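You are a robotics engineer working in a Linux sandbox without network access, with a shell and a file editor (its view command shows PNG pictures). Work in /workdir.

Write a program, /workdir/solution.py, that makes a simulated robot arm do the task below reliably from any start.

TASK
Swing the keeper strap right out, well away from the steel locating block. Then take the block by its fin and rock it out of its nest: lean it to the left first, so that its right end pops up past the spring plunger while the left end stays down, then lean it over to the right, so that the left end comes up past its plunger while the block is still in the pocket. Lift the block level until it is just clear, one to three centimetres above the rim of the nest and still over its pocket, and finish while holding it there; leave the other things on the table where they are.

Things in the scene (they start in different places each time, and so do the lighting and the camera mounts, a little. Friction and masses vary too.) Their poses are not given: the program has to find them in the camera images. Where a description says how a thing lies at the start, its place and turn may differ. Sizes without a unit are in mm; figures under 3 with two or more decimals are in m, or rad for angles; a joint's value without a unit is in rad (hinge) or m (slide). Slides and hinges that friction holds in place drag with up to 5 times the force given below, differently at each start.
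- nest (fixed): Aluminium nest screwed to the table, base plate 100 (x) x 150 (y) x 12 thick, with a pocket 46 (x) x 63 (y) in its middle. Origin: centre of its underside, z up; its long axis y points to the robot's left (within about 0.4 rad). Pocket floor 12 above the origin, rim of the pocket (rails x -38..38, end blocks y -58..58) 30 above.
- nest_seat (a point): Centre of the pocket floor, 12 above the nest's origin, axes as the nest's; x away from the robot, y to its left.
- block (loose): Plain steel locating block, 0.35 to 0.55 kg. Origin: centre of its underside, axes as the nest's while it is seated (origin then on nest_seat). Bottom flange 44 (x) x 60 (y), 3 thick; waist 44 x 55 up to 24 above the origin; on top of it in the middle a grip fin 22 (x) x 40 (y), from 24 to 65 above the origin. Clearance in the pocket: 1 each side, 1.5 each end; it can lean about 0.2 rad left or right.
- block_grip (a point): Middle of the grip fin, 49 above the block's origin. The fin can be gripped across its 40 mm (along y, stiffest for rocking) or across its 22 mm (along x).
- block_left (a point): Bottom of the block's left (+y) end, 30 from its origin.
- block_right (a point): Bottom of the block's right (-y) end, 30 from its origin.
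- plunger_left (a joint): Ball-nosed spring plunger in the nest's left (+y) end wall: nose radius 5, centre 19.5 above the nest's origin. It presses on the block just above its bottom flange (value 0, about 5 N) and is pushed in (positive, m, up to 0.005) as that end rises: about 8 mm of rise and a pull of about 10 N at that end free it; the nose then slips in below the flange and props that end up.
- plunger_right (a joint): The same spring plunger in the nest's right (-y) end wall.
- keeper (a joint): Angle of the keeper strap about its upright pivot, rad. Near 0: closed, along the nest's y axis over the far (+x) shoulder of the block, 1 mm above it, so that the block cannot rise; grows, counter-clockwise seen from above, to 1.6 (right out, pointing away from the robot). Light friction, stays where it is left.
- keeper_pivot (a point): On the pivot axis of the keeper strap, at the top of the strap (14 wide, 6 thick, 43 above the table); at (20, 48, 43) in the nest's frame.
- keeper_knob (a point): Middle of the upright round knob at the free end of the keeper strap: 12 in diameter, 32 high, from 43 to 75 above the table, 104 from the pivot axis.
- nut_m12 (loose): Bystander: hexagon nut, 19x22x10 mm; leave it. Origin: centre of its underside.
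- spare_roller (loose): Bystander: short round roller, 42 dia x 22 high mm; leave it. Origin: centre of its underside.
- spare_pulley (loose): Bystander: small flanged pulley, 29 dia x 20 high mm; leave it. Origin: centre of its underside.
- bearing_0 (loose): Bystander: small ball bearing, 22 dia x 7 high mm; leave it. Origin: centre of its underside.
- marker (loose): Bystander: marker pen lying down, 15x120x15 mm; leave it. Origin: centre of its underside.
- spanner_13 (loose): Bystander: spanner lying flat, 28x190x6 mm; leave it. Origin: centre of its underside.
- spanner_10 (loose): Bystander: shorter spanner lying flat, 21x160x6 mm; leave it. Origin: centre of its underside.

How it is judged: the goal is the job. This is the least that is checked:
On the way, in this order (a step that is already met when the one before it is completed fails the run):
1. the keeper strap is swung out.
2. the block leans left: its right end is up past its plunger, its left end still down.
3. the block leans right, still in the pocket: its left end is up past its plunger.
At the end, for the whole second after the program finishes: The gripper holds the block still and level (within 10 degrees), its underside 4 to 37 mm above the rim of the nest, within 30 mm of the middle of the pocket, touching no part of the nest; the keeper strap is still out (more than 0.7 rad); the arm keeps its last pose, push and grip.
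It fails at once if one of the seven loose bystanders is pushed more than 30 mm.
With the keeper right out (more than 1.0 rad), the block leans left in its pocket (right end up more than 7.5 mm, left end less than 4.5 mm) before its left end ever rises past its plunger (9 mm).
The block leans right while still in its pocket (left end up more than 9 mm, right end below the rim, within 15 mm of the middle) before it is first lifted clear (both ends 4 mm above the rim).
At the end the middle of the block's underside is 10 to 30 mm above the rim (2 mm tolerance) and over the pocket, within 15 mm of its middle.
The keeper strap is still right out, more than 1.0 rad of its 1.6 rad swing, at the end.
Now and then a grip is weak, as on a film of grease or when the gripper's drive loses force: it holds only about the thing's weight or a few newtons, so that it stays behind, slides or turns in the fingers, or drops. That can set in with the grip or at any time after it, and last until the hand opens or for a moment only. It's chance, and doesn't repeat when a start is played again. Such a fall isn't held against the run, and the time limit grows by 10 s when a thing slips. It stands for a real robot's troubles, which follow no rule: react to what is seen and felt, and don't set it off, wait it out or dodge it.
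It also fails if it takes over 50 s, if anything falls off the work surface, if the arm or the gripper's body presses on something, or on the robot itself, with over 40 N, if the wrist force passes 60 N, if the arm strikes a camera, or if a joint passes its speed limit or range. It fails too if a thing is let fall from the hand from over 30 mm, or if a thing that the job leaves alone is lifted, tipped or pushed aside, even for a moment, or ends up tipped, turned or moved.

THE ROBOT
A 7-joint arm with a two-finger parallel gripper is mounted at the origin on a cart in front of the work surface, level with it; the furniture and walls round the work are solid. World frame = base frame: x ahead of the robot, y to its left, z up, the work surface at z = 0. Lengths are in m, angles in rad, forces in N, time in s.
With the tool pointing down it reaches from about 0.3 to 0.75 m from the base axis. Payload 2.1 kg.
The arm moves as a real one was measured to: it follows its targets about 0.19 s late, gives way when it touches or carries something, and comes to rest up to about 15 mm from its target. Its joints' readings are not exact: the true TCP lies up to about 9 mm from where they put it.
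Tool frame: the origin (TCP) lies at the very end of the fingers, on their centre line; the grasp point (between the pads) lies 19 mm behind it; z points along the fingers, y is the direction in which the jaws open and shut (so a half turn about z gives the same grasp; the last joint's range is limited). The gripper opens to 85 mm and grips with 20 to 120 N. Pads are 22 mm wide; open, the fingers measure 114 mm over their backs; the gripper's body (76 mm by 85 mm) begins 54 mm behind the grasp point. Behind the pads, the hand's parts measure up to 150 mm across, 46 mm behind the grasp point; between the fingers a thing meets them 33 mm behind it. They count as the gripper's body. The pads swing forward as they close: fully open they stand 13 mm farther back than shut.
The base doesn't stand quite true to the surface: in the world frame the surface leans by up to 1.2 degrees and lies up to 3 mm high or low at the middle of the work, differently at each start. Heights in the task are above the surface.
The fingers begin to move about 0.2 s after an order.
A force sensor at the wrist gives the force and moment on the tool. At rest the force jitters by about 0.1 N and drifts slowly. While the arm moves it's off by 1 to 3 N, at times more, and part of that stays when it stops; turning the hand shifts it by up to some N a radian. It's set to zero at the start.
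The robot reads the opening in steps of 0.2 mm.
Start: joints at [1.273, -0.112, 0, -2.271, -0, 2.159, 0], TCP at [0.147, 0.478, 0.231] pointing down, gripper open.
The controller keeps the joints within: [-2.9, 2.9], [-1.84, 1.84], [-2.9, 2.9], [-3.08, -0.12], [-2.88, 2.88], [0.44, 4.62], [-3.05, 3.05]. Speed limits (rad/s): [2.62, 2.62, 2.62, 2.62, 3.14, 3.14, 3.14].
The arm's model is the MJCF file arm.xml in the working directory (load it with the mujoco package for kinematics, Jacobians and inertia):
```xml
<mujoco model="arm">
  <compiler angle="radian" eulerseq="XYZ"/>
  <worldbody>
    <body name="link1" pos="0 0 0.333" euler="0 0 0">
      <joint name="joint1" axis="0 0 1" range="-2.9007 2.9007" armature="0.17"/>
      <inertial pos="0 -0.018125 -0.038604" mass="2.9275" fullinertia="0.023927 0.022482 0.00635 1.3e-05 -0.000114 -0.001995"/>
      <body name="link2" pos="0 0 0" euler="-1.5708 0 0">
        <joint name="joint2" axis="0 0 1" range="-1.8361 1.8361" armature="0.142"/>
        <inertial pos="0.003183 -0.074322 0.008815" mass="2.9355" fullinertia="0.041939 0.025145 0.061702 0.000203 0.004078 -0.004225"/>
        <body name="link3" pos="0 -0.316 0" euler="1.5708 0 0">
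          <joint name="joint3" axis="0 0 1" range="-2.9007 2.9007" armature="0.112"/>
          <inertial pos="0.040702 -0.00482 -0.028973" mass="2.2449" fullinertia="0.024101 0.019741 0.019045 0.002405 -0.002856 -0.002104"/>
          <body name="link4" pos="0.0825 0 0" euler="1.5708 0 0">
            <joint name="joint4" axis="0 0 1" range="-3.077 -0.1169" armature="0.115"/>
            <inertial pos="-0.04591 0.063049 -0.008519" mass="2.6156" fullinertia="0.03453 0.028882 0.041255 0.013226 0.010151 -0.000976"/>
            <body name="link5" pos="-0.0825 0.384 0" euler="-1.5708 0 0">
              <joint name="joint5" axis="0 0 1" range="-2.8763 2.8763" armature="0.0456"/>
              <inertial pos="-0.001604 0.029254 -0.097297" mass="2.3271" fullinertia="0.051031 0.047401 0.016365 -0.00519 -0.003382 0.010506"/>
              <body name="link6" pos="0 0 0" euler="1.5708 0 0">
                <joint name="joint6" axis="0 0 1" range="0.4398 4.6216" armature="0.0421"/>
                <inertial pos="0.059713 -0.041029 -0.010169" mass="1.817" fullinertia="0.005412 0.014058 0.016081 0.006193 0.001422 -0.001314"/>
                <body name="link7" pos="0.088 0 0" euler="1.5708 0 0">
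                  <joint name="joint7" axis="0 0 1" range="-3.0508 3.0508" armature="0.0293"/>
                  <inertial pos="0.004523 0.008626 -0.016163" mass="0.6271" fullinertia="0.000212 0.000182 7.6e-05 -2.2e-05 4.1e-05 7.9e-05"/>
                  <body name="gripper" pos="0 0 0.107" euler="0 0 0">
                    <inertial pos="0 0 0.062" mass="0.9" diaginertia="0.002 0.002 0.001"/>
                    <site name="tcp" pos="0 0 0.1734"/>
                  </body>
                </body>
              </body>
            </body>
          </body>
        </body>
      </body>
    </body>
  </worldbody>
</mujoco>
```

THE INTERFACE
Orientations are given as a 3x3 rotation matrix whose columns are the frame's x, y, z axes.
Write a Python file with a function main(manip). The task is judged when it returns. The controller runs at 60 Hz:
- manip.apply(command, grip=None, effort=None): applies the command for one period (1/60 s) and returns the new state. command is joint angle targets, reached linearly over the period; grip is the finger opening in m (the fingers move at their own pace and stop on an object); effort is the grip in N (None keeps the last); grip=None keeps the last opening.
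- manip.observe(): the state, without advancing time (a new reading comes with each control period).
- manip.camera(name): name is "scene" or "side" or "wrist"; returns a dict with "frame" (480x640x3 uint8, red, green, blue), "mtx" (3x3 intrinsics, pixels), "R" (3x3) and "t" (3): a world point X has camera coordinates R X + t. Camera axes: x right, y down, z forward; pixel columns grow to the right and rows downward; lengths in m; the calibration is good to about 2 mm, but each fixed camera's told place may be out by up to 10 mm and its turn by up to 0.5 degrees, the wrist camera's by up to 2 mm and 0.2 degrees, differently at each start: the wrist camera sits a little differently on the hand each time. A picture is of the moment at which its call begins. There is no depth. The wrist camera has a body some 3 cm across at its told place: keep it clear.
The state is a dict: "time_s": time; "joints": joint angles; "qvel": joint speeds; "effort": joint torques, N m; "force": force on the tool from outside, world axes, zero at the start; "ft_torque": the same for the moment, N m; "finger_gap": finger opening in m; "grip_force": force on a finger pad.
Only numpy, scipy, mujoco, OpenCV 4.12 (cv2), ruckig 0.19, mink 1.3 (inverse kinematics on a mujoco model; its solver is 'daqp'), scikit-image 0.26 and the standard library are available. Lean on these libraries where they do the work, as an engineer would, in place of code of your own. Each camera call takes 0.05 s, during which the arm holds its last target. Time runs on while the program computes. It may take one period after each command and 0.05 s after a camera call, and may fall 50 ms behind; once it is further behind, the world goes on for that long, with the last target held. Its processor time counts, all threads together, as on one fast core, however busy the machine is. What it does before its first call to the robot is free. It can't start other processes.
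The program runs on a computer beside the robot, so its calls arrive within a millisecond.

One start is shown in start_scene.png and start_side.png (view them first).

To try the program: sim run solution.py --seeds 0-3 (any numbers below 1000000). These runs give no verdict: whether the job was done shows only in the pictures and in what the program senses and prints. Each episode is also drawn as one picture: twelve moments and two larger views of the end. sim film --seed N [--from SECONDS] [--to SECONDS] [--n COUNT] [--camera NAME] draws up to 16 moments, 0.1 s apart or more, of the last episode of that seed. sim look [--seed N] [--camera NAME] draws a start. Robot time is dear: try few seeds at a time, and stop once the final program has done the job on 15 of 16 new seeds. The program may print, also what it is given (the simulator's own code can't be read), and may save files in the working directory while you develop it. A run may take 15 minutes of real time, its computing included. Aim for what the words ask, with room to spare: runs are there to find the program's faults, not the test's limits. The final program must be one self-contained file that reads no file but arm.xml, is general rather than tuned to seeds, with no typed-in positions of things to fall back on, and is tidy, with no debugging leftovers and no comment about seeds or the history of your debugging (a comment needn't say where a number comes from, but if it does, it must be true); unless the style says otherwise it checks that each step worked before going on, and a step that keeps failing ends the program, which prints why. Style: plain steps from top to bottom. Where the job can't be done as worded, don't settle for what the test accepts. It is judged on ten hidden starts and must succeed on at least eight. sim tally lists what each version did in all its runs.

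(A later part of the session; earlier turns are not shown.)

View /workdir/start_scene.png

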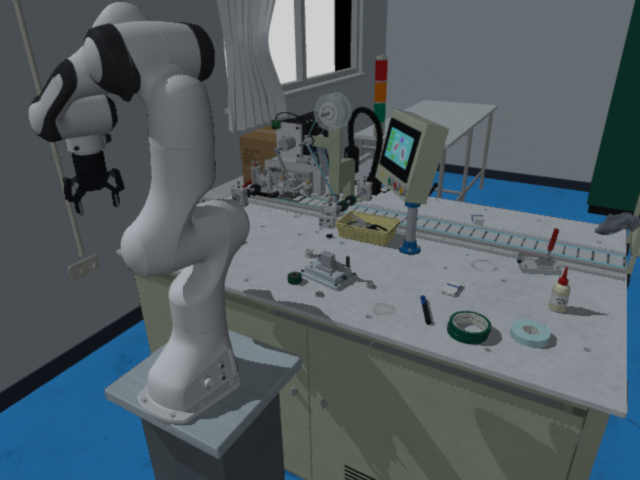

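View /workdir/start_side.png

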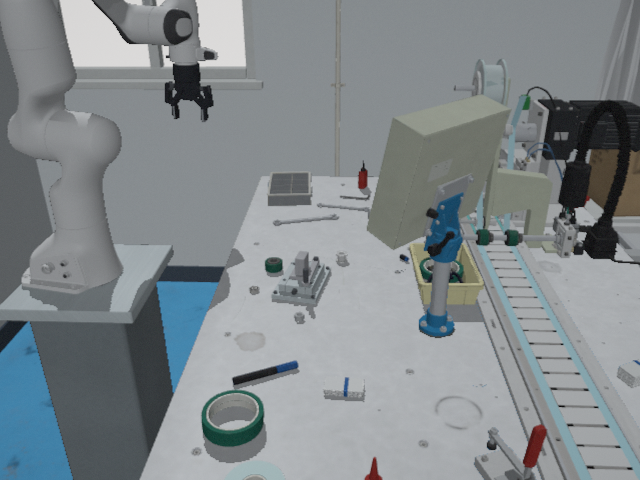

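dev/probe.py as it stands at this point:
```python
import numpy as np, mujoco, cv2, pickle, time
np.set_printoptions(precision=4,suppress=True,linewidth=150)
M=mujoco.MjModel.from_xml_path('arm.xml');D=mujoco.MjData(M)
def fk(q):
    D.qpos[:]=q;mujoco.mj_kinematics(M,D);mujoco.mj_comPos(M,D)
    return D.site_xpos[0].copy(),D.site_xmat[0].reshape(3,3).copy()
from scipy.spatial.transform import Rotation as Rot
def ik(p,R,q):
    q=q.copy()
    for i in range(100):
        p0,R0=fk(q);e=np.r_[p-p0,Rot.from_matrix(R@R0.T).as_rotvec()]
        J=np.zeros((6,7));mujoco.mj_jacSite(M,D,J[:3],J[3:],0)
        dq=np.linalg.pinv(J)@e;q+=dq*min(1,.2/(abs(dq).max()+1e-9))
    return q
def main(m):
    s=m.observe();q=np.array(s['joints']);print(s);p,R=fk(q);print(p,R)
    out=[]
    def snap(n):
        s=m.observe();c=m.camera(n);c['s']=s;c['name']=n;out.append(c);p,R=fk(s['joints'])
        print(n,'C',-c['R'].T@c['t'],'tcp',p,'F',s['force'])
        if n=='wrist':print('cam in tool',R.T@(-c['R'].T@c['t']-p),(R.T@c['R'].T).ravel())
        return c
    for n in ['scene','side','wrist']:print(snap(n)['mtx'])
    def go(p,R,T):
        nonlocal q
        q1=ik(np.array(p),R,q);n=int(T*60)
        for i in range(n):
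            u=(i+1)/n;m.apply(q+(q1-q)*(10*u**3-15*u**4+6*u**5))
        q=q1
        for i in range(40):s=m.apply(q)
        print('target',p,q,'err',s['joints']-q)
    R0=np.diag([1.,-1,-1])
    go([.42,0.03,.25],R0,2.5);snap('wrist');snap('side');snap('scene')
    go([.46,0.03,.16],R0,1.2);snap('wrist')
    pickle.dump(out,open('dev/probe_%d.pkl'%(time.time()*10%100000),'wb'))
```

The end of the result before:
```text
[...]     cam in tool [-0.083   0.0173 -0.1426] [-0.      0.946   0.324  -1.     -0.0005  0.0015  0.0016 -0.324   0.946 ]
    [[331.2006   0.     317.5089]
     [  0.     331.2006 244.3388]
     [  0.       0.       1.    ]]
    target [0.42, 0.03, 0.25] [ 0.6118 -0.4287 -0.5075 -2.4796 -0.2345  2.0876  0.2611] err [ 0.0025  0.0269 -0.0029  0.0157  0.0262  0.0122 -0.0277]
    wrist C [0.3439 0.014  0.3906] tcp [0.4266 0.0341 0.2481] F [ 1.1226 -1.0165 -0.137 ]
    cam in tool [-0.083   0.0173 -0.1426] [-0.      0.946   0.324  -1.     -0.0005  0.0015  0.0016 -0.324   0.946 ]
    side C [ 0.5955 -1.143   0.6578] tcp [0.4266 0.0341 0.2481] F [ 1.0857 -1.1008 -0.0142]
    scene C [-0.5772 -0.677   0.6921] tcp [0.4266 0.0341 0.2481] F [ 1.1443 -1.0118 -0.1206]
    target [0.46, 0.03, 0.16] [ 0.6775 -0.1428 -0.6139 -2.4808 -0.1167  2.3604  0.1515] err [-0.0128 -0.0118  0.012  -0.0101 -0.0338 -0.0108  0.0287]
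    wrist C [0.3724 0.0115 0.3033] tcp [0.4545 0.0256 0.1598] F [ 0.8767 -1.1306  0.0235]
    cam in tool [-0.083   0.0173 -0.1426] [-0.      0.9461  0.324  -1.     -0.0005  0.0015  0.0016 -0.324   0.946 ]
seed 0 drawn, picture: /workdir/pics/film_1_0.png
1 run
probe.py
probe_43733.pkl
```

```bash
cd /workdir && python -c "
import pickle,cv2,glob,numpy as np
o=pickle.load(open(glob.glob('dev/probe_*.pkl')[0],'rb'))
a=[cv2.resize(o[i]['frame'][...,::-1],None,fx=2,fy=2,interpolation=cv2.INTER_CUBIC) for i in (3,6)]
cv2.imwrite('dev/a.png',a[0]);cv2.imwrite('dev/b.png',a[1]);cv2.imwrite('dev/c.png',np.hstack([o[i]['frame'][...,::-1] for i in (4,5)]))"
```

View /workdir/dev/a.png

View /workdir/dev/b.png

View /workdir/dev/c.png

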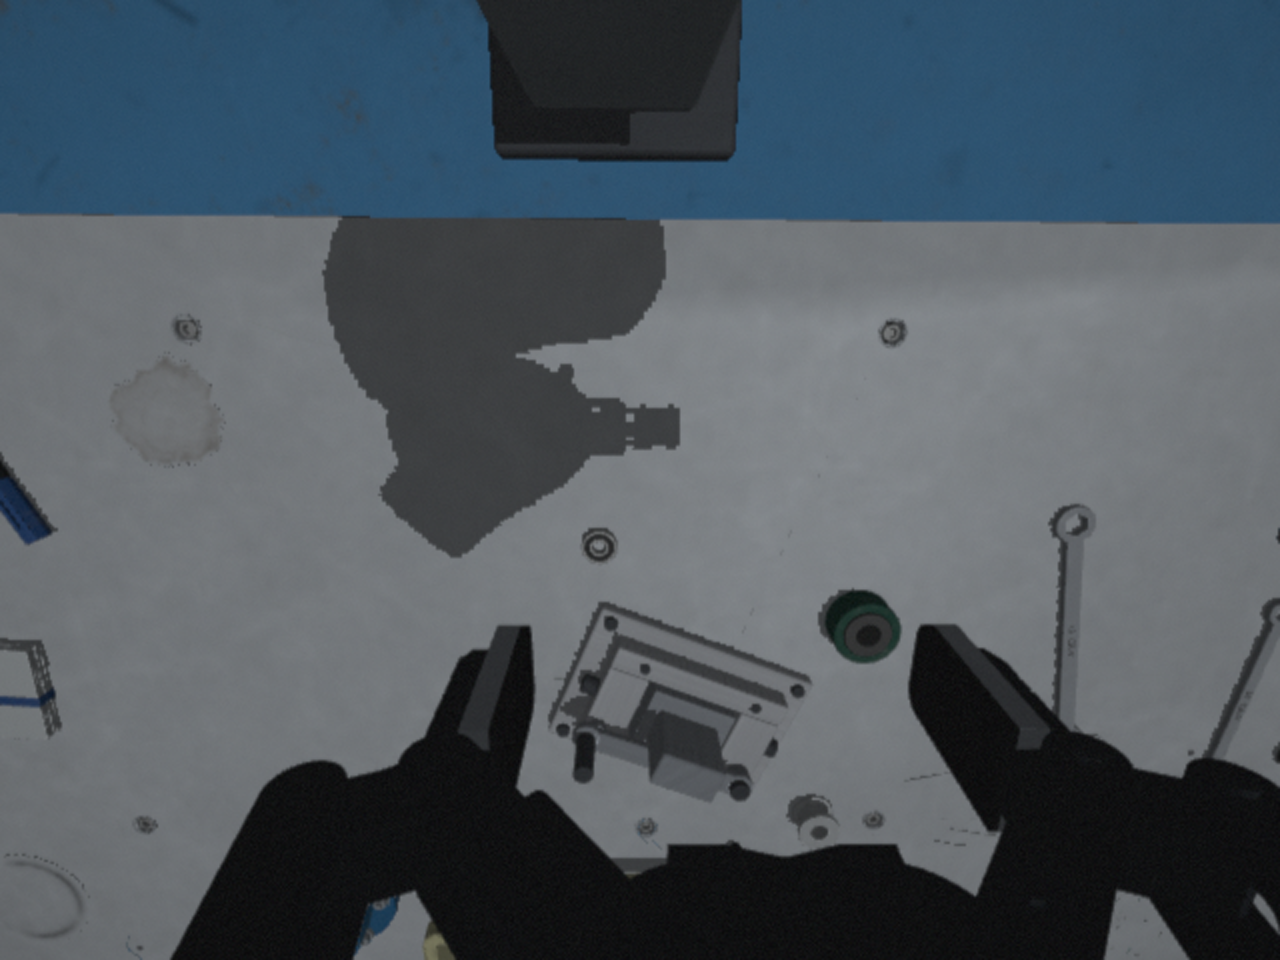

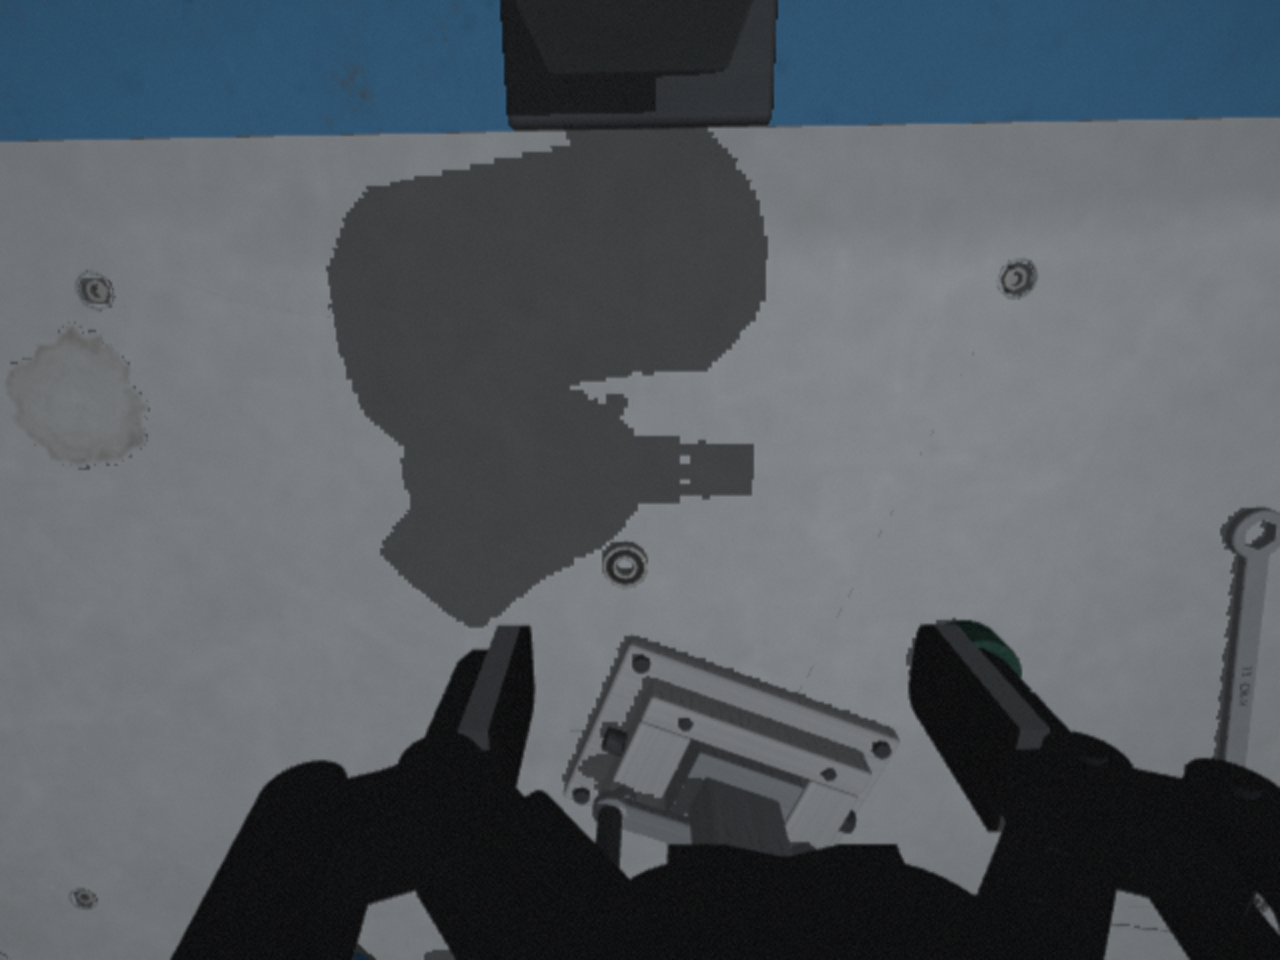

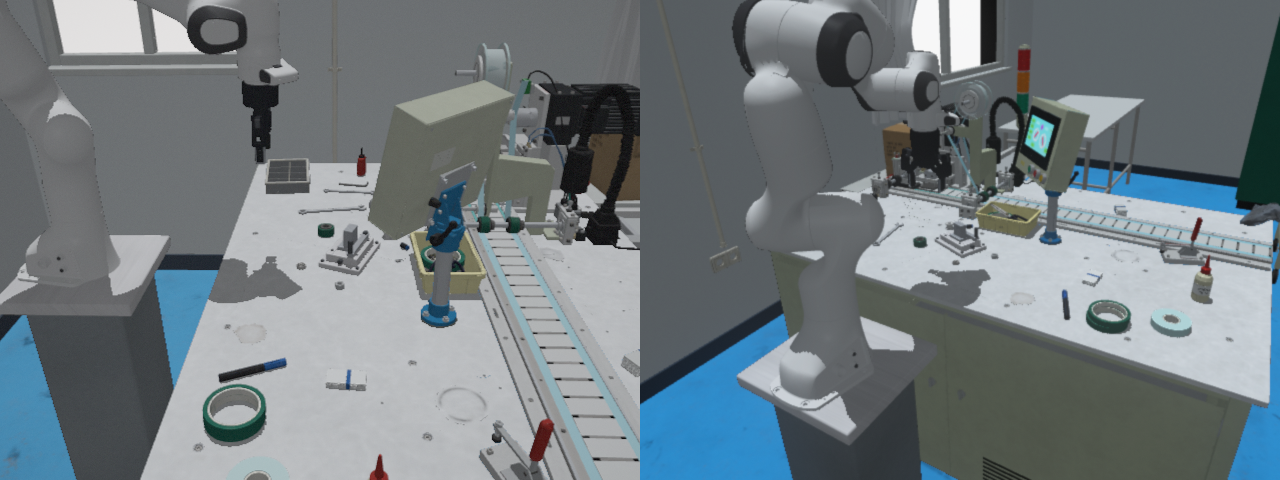

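```bash
cd /workdir && cat > dev/tri.py <<'E'
import pickle,cv2,glob,numpy as np
np.set_printoptions(precision=4,suppress=True)
o=pickle.load(open(glob.glob('dev/probe_*.pkl')[0],'rb'))
def ray(c,u,v): return -c['R'].T@c['t'], c['R'].T@np.linalg.solve(c['mtx'],[u,v,1])
def pl(c,u,v,z):
    C,d=ray(c,u,v);return C+d*(z-C[2])/d[2]
def tri(a,b):
    t=np.linalg.lstsq(np.c_[a[1],-b[1]],b[0]-a[0],rcond=None)[0];return a[0]+t[0]*a[1],b[0]+t[1]*b[1]
side,scene=o[4],o[5]
print('post',pl(side,438,316,0),pl(scene,411,239,0))
for a,b in [((397,104),(391,97)),((423,124),(428,113)),((514,95),(447,116)),((369,220),(375,170)),((392,238),(409,188))]:print(tri(ray(side,*a),ray(scene,*b)))
for p in [(610,623),(797,690),(562,730)]:print(pl(o[3],p[0]/2,p[1]/2,.014))
for p in [(643,663),(882,748),(581,796)]:print(pl(o[6],p[0]/2,p[1]/2,.014))
for n,p in enumerate([(322,240),(322,249),(303,253),(328,273)]):print(pl(scene,*p,.02))
cv2.imwrite('dev/c.png',np.hstack([cv2.resize(side['frame'][60:340,300:540,::-1],None,fx=3,fy=3),cv2.resize(scene['frame'][40:320,260:500,::-1],None,fx=3,fy=3)]))
E
python dev/tri.py
```

View /workdir/dev/c.png

```text
post [ 0.7825 -0.1893  0.    ] [ 0.793  -0.1962  0.    ]
(array([ 0.6864, -0.1671,  0.4182]), array([ 0.6904, -0.1549,  0.4693]))
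(array([ 0.7199, -0.2564,  0.4081]), array([ 0.722 , -0.2517,  0.426 ]))
(array([ 0.8539, -0.2588,  0.4522]), array([ 0.8451, -0.2694,  0.3956]))
(array([ 0.6434, -0.1594,  0.1968]), array([ 0.6532, -0.1264,  0.2681]))
(array([ 0.6814, -0.2305,  0.1947]), array([ 0.6856, -0.2202,  0.2159]))
[0.5641 0.0045 0.014 ]
[0.6146 0.1302 0.014 ]
[ 0.6474 -0.0284  0.014 ]
[0.5623 0.0083 0.014 ]
[0.6127 0.1338 0.014 ]
[ 0.6467 -0.0257  0.014 ]
[0.6226 0.0439 0.02  ]
[0.5663 0.0114 0.02  ]
[0.5167 0.0505 0.02  ]
[ 0.4428 -0.0797  0.02  ]
```

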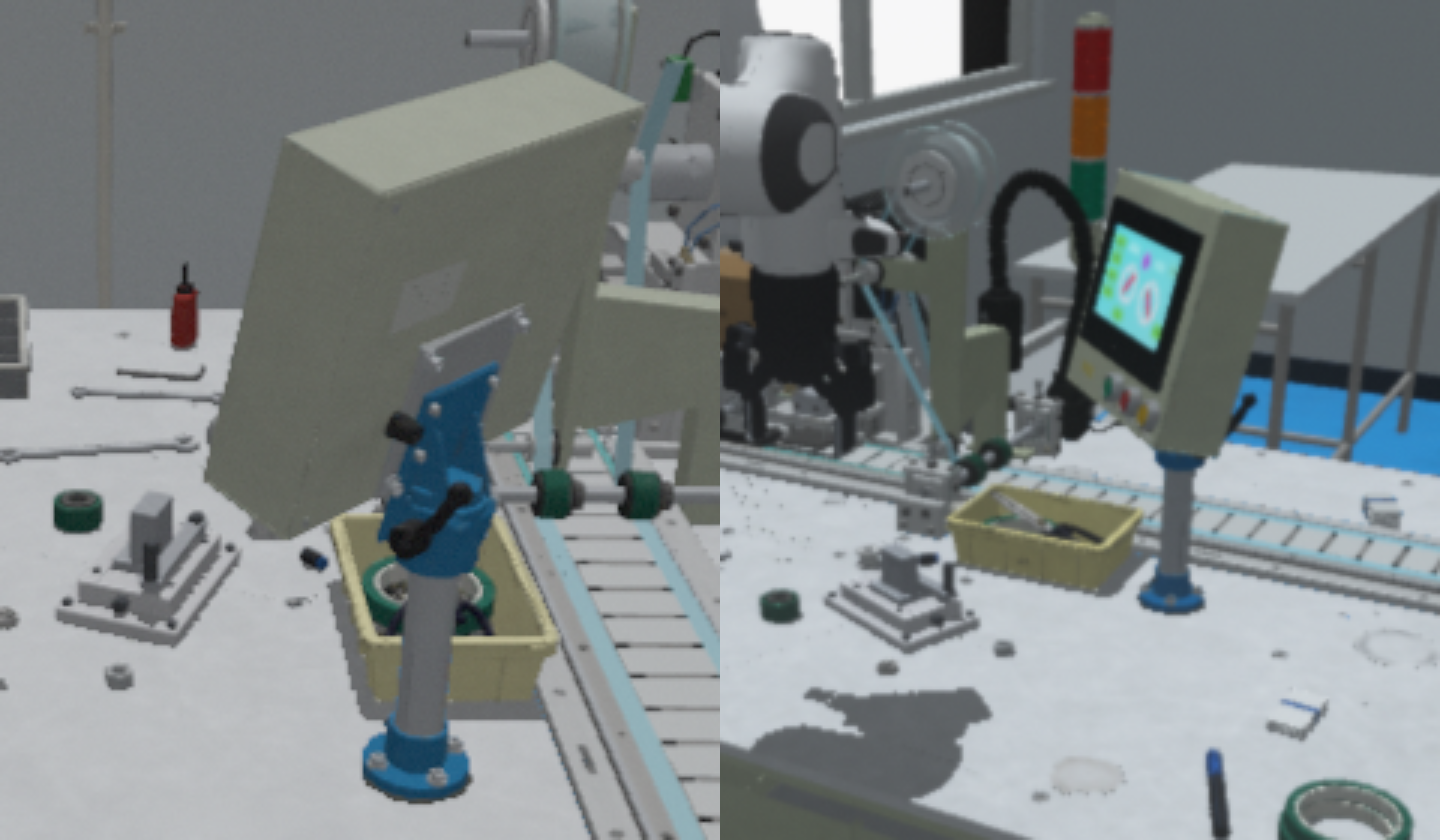

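```bash
cd /workdir && cat >> dev/tri.py <<'E'
print()
S=lambda u,v:(300+u/3,60+v/3);T=lambda u,v:(260+(u-720)/3,40+v/3)
for a,b in [((288,138),(1223,212)),((553,61),(1118,170)),((385,195),(1286,224)),((206,480),(1155,450)),((286,538),(1222,450))]:print(tri(ray(side,*S(*a)),ray(scene,*T(*b))))
E
python dev/tri.py | tail -5; for s in $(seq 4 27); do sim look --seed $s --camera side; done >/dev/null; python -c "
import cv2,numpy as np
a=[cv2.imread(f'pics/look_{i}.png')[150:380,210:490] for i in range(6,30)]
cv2.imwrite('dev/c.png',np.vstack([np.hstack(a[i*6:i*6+6]) for i in range(4)]))"
```

View /workdir/dev/c.png

```text
(array([ 0.6758, -0.2659,  0.4394]), array([ 0.676 , -0.2654,  0.4414]))
(array([ 0.8458, -0.0966,  0.4412]), array([ 0.846 , -0.0962,  0.4432]))
(array([ 0.7202, -0.3103,  0.4217]), array([ 0.7207, -0.3093,  0.4253]))
(array([ 0.6396, -0.2247,  0.2274]), array([ 0.6393, -0.2254,  0.2258]))
(array([ 0.6827, -0.2771,  0.2158]), array([ 0.6833, -0.2757,  0.2187]))
```

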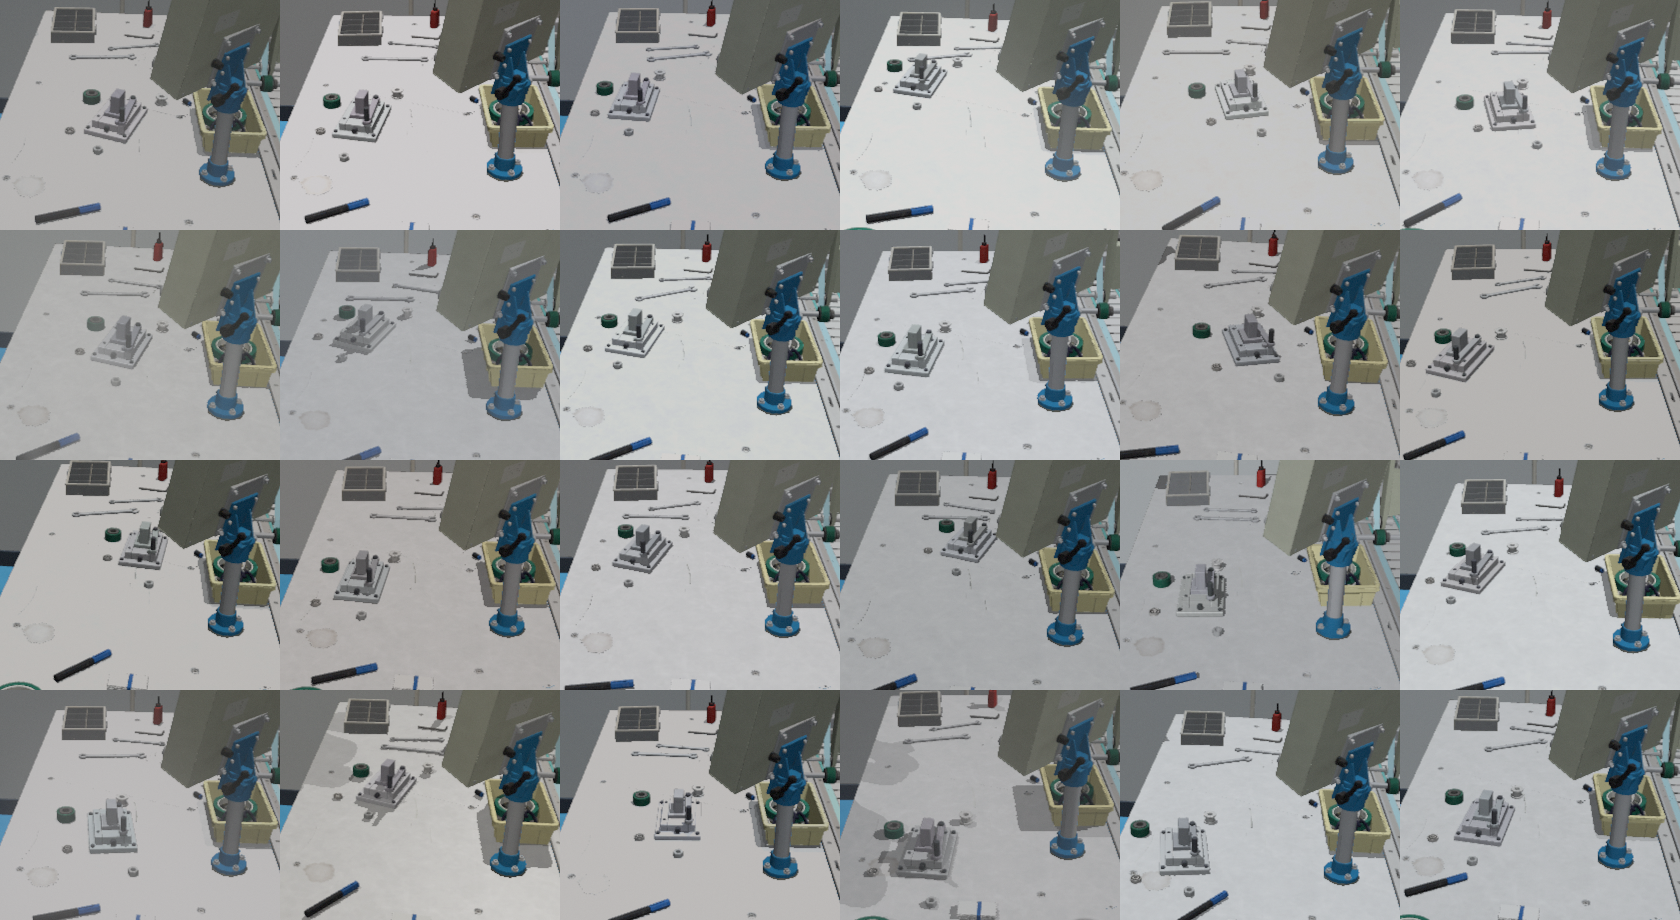

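```bash
cd /workdir && python - <<'E'
s=open('dev/probe.py').read()
s=s[:s.index("    R0=np.diag")]
s=s.replace("m.apply(q+(q1-q)*(10*u**3-15*u**4+6*u**5))","ap(q+(q1-q)*(10*u**3-15*u**4+6*u**5))").replace("s=m.apply(q)","s=ap(q)")
s=s.replace("    for n in ['scene','side','wrist']:print(snap(n)['mtx'])\n","""    log=[]
    def ap(c,**k):
        s=m.apply(c,**k);log.append((c.copy(),s));return s
""").replace("        if n=='wrist':print","        if 0:print")
s=s.replace("dq=np.linalg.pinv(J)@e;","Jp=np.linalg.pinv(J);dq=Jp@e-(np.eye(7)-Jp@J)[:,2]*q[2];")
s+='''    R0=np.diag([1.,-1,-1]);Z=lambda a:Rot.from_euler('z',a).as_matrix();Y=lambda a:Rot.from_euler('y',a).as_matrix()
    go([.51,0.03,.31],R0,2.5);snap('wrist')
    N=np.array([.630,.052,0]);Rn=Z(-.38)
    go(N+Rn@[.02,-.056,.12],Rn@Z(-1.57)@Y(-.25)@R0,2);snap('wrist');snap('side')
    go(N+Rn@[.02,-.056,.11],Rn@Z(-1.57)@R0,1);snap('wrist')
    go(N+Rn@[.06,0,.12],Rn@R0,2);snap('wrist')
    go(N+Rn@[.0,0,.11],Rn@R0,1);snap('wrist')
    for g in (.06,.04,.02,0):
        for i in range(45):ap(q,grip=g)
        snap('wrist')
    go(N+Rn@[.0,0,.15],Rn@R0,1)
    for sg in (1,-1,1,-1):
        q0=q.copy()
        for i in range(60):ap(q0+sg*.05*(i+1)/60*np.array([1,-1,1,1,1,1,1]))
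        q=q0+sg*.05*np.array([1,-1,1,1,1,1,1])
    for i in range(40):ap(q)
    pickle.dump((out,log),open('dev/p2.pkl','wb'))
'''
open('dev/probe2.py','w').write(s)
E
sim run dev/probe2.py --seeds 0; python -c "
import pickle,cv2,numpy as np
o,l=pickle.load(open('dev/p2.pkl','rb'))
a=[c['frame'][...,::-1] for c in o]
cv2.imwrite('dev/a.png',np.vstack([np.hstack(a[i*3:i*3+3]) for i in range(3)]))
cv2.imwrite('dev/b.png',np.hstack([cv2.resize(cv2.convertScaleAbs(a[i][100:400,200:500],alpha=1.6),None,fx=3,fy=3,interpolation=cv2.INTER_CUBIC) for i in (1,4)]))"
```

View /workdir/dev/a.png

View /workdir/dev/b.png

```text
seed 0: ran (22.97 s)
  peaks (forces smoothed over 0.04 s; joint_speed as a share of its limit): {'wrist_N': 1.16, 'joint_speed': 0.61}
  printed:
    {'time_s': 0.0, 'joints': array([ 1.273 , -0.1126, -0.0001, -2.2706, -0.    ,  2.1592,  0.    ]), 'qvel': array([-0.0014, -0.0009, -0.0014, -0.0003,  0.0008,  0.0019,  0.0003]), 'effort': array([ -0.0923, -26.8452,  -0.1997,  22.6108,   0.6578,   2.3186,  -0.0334]), 'force': array([0., 0., 0.]), 'ft_torque': array([-0.0038, -0.0024, -0.0057]), 'grip_force': 0.0, 'finger_gap': 0.08534}
    [0.1468 0.4782 0.2319] [[ 0.2935  0.956   0.0004]
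     [ 0.956  -0.2935  0.0012]
     [ 0.0013 -0.     -1.    ]]
    target [0.51, 0.03, 0.31] [ 0.0588 -0.1452 -0.     -2.0996 -0.      1.9544  0.0588] err [ 0.0117  0.0079 -0.0141 -0.0109  0.      0.0268 -0.0193]
    wrist C [0.4297 0.01   0.4451] tcp [0.5135 0.0291 0.3031] F [ 0.9686 -0.9847 -0.2238]
    target [ 0.6278 -0.0074  0.12  ] [ 0.069   0.4713 -0.     -1.7676 -0.2634  2.1131  2.1697] err [ 0.0014 -0.0154 -0.0073 -0.0205  0.0254 -0.0062 -0.0285]
    wrist C [0.6472 0.1045 0.2393] tcp [ 0.6189 -0.0074  0.1201] F [-0.7174 -2.5246  0.2643]
    side C [ 0.5955 -1.143   0.6578] tcp [ 0.6189 -0.0074  0.1201] F [-0.6748 -2.3801  0.1412]
    target [ 0.6278 -0.0074  0.11  ] [-0.0118  0.4098 -0.     -1.9057 -0.      2.3154  1.9382] err [ 0.0064  0.0249 -0.0069  0.0324 -0.0315 -0.0274  0.0269]
    wrist C [0.6479 0.0743 0.2459] tcp [ 0.63   -0.0128  0.1058] F [-0.5288 -2.4854 -0.11  ]
    target [0.6857 0.0297 0.12  ] [ 0.0434  0.5612  0.     -1.6304 -0.      2.1915  0.4234] err [-0.0021 -0.0191  0.0003 -0.0342 -0.0309  0.0264  0.0247]
    wrist C [0.5973 0.0419 0.2613] tcp [0.6825 0.0231 0.1202] F [ 0.761  -1.773   0.1688]
    target [0.63  0.052 0.11 ] [ 0.0824  0.4212  0.     -1.8873 -0.      2.3086  0.4624] err [-0.0032  0.0243  0.0003  0.0322 -0.0258 -0.0226 -0.0091]
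    wrist C [0.5521 0.0622 0.2498] tcp [0.634  0.0465 0.1064] F [ 1.1767 -1.4856 -0.1126]
    wrist C [0.552  0.0622 0.2498] tcp [0.634  0.0465 0.1064] F [ 1.2044 -1.454  -0.0711]
    wrist C [0.552  0.0622 0.2498] tcp [0.634  0.0465 0.1064] F [ 1.2179 -1.4426 -0.0801]
    wrist C [0.552  0.0622 0.2498] tcp [0.634  0.0465 0.1064] F [ 1.117  -1.4704 -0.0823]
    wrist C [0.552  0.0622 0.2498] tcp [0.634  0.0465 0.1064] F [ 1.1789 -1.4636 -0.0579]
    target [0.63  0.052 0.15 ] [ 0.0824  0.3634 -0.     -1.8629 -0.      2.2262  0.4624] err [-0.0032  0.0137  0.0003  0.0076 -0.0257  0.0165 -0.0091]
seed 0 drawn, picture: /workdir/pics/film_2_0.png
1 run
```

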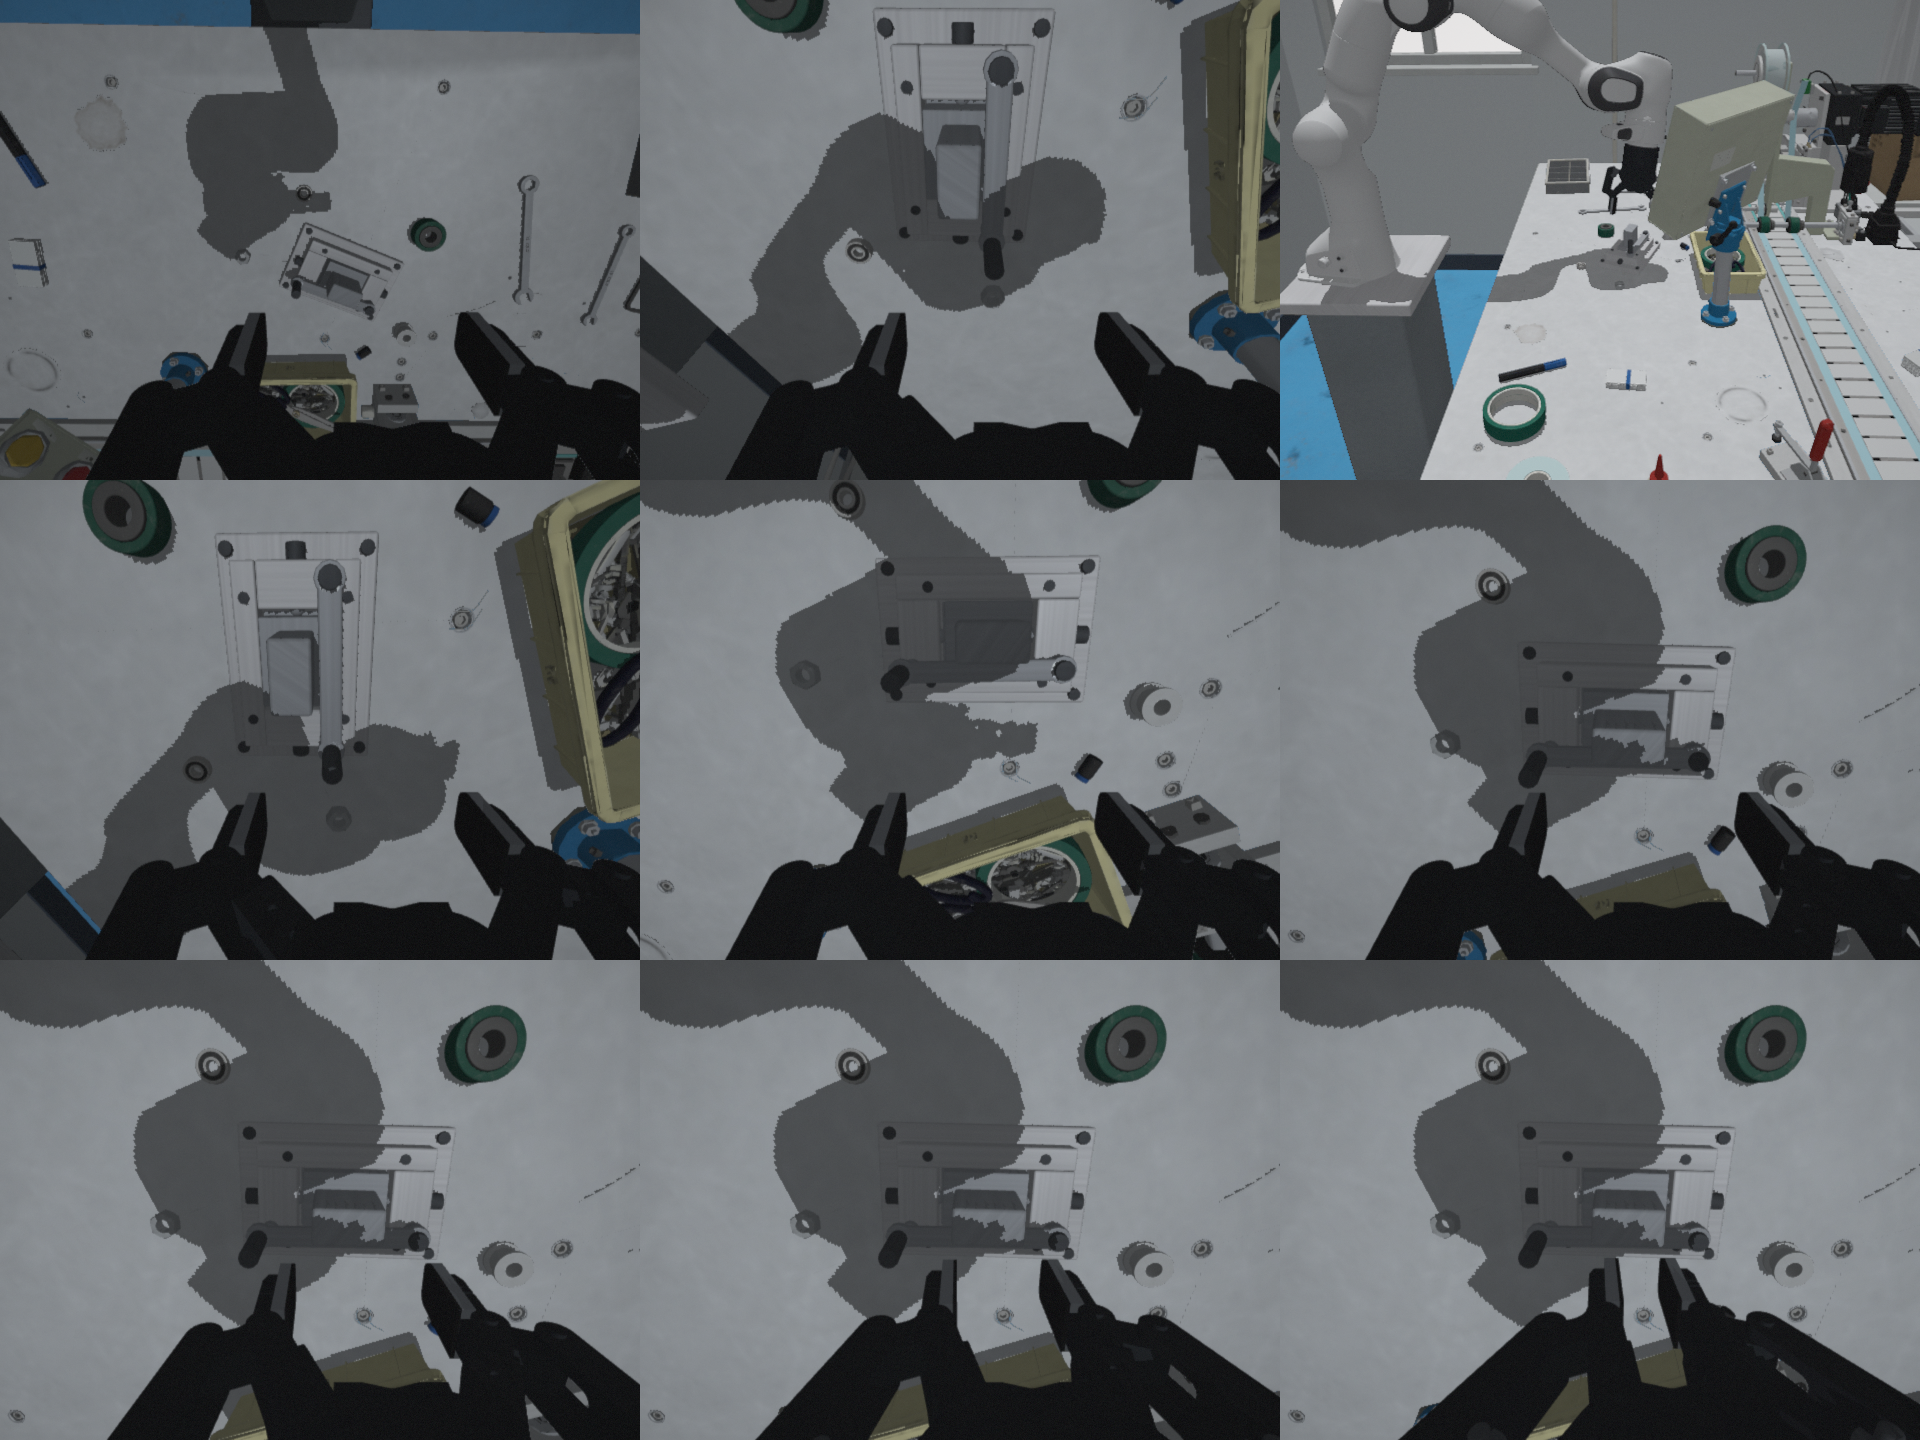

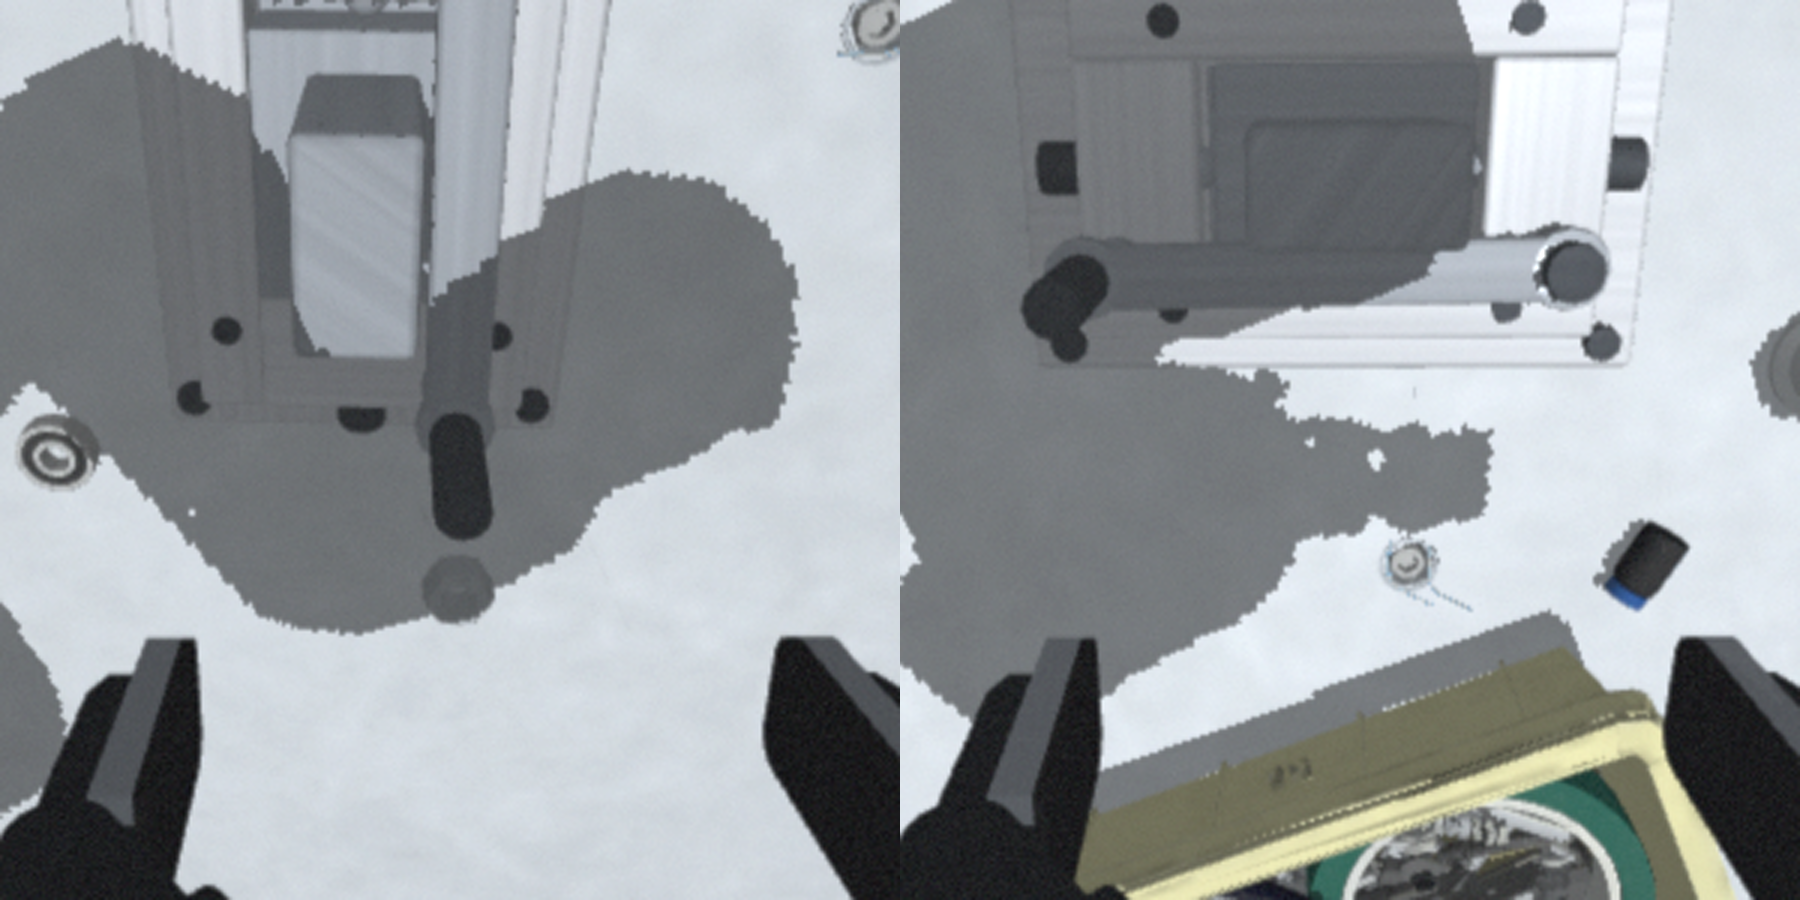

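```bash
cd /workdir && cat > dev/id.py <<'E'
import pickle,cv2,numpy as np,mujoco
np.set_printoptions(precision=3,suppress=True,linewidth=160)
o,l=pickle.load(open('dev/p2.pkl','rb'))
M=mujoco.MjModel.from_xml_path('arm.xml');D=mujoco.MjData(M)
c=np.array([x[0] for x in l]);q=np.array([x[1]['joints'] for x in l]);v=np.array([x[1]['qvel'] for x in l]);e=np.array([x[1]['effort'] for x in l])
print([ (x[1]['finger_gap']) for x in l[750:930:6]])
g=[];Js=[]
for i in range(len(q)):
    D.qpos[:]=q[i];D.qvel[:]=0;mujoco.mj_forward(M,D);g.append(D.qfrc_bias.copy())
    J=np.zeros((6,7));mujoco.mj_jac(M,D,J[:3],J[3:],D.body('gripper').xpos,M.body('gripper').id);Js.append(J)
tau=e-np.array(g);Js=np.array(Js)
for d in range(0,8):
    E=np.roll(c,d,0)-q
    A=[]
    for i in range(10,len(q)):
        J=Js[i];A.append(np.c_[np.diag(E[i]),np.diag(-v[i]),J[:3].T@J[:3]@E[i],J[3:].T@J[3:]@E[i],-J[:3].T@J[:3]@v[i],-J[3:].T@J[3:]@v[i],np.eye(7)])
    A=np.vstack(A);b=tau[10:].ravel();x=np.linalg.lstsq(A,b,rcond=None)[0];print(d,x,(A@x-b).reshape(-1,7).std(0))
try:
    import matplotlib;matplotlib.use('Agg');import matplotlib.pyplot as P
    f,a=P.subplots(7,2,figsize=(18,14))
    for j in range(7):
        a[j,0].plot(c[-330:,j]);a[j,0].plot(q[-330:,j]);a[j,1].plot(tau[:,j]);a[j,1].plot(v[:,j])
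    P.tight_layout();P.savefig('dev/a.png')
except Exception as ex:print(ex)
E
python dev/id.py
python - <<'E'
import pickle,cv2,numpy as np
o,l=pickle.load(open('/workdir/dev/p2.pkl','rb'))
cv2.imwrite('/workdir/dev/b.png',np.hstack([cv2.resize(cv2.convertScaleAbs(o[i]['frame'][y:y+280,200:480,::-1],alpha=1.6),None,fx=3.4,fy=3.4,interpolation=cv2.INTER_CUBIC) for i,y in ((3,40),(5,90))]))
E
```

View /workdir/dev/b.png

```text
[0.06001000000000001, 0.06001000000000001, 0.06001000000000001, 0.056440000000000004, 0.04182, 0.03995, 0.03995, 0.03995, 0.03995, 0.03995, 0.03995, 0.029240000000000002, 0.02006, 0.02006, 0.02006, 0.02006, 0.02006, 0.02006, 0.01649, 0.0017000000000000001, 0.0, 0.0, 0.0, 0.0, 0.0, 0.0, 0.0, 0.0, 0.0, 0.0]
0 [ 19.906  31.324  44.663  23.731  40.215  25.046   8.363   4.874   8.043   4.743   5.463   6.902   3.307   1.562 215.639   6.038  30.976   1.226  -0.346
  -0.397  -0.099   0.09    0.057   0.027   0.037] [0.279 0.397 0.25  0.305 0.176 0.166 0.188]
1 [ 22.283  31.356  45.034  24.517  39.586  25.325   9.443   4.86    7.983   5.048   5.706   6.256   3.159   1.642 252.345   7.801  33.681   1.466  -0.369
  -0.321  -0.138   0.056   0.041   0.014   0.019] [0.244 0.327 0.218 0.252 0.134 0.133 0.154]
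2 [ 25.041  30.956  45.268  25.125  38.509  25.401  10.261   4.801   7.852   5.344   5.891   5.509   2.949   1.637 294.015   9.821  35.991   1.693  -0.395
  -0.239  -0.183   0.017   0.027   0.      0.   ] [0.2   0.248 0.177 0.191 0.093 0.098 0.113]
3 [ 27.931  30.277  45.504  25.479  37.184  25.344  10.636   4.649   7.69    5.618   5.988   4.718   2.688   1.53  338.874  11.898  37.431   1.858  -0.424
  -0.152  -0.233  -0.028   0.014  -0.015  -0.018] [0.146 0.164 0.124 0.122 0.054 0.061 0.068]
4 [ 30.458  29.622  45.91   25.513  35.903  25.244  10.492   4.35    7.544   5.804   5.957   3.941   2.384   1.333 382.848  13.733  37.357   1.917  -0.455
  -0.068  -0.283  -0.072   0.004  -0.029  -0.033] [0.086 0.087 0.065 0.052 0.018 0.026 0.024]
5 [ 32.015  29.365  46.623  25.213  34.955  25.166   9.931   3.876   7.435   5.782   5.758   3.221   2.034   1.088 419.794  15.027  35.165   1.842  -0.484
   0.005  -0.329  -0.11   -0.003  -0.041  -0.042] [0.073 0.087 0.055 0.05  0.023 0.021 0.027]
6 [ 32.246  29.799  47.646  24.64   34.521  25.124   9.191   3.266   7.338   5.391   5.37    2.566   1.627   0.842 443.095  15.589  30.596   1.641  -0.506
   0.055  -0.362  -0.134  -0.008  -0.047  -0.045] [0.145 0.169 0.124 0.123 0.054 0.05  0.063]
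7 [ 31.222  30.903  48.886  23.909  34.583  25.084   8.503   2.602   7.182   4.563   4.811   1.954   1.165   0.628 449.74   15.456  24.072   1.354  -0.518
   0.078  -0.378  -0.142  -0.009  -0.048  -0.043] [0.231 0.26  0.2   0.194 0.084 0.078 0.093]
No module named 'matplotlib'
```

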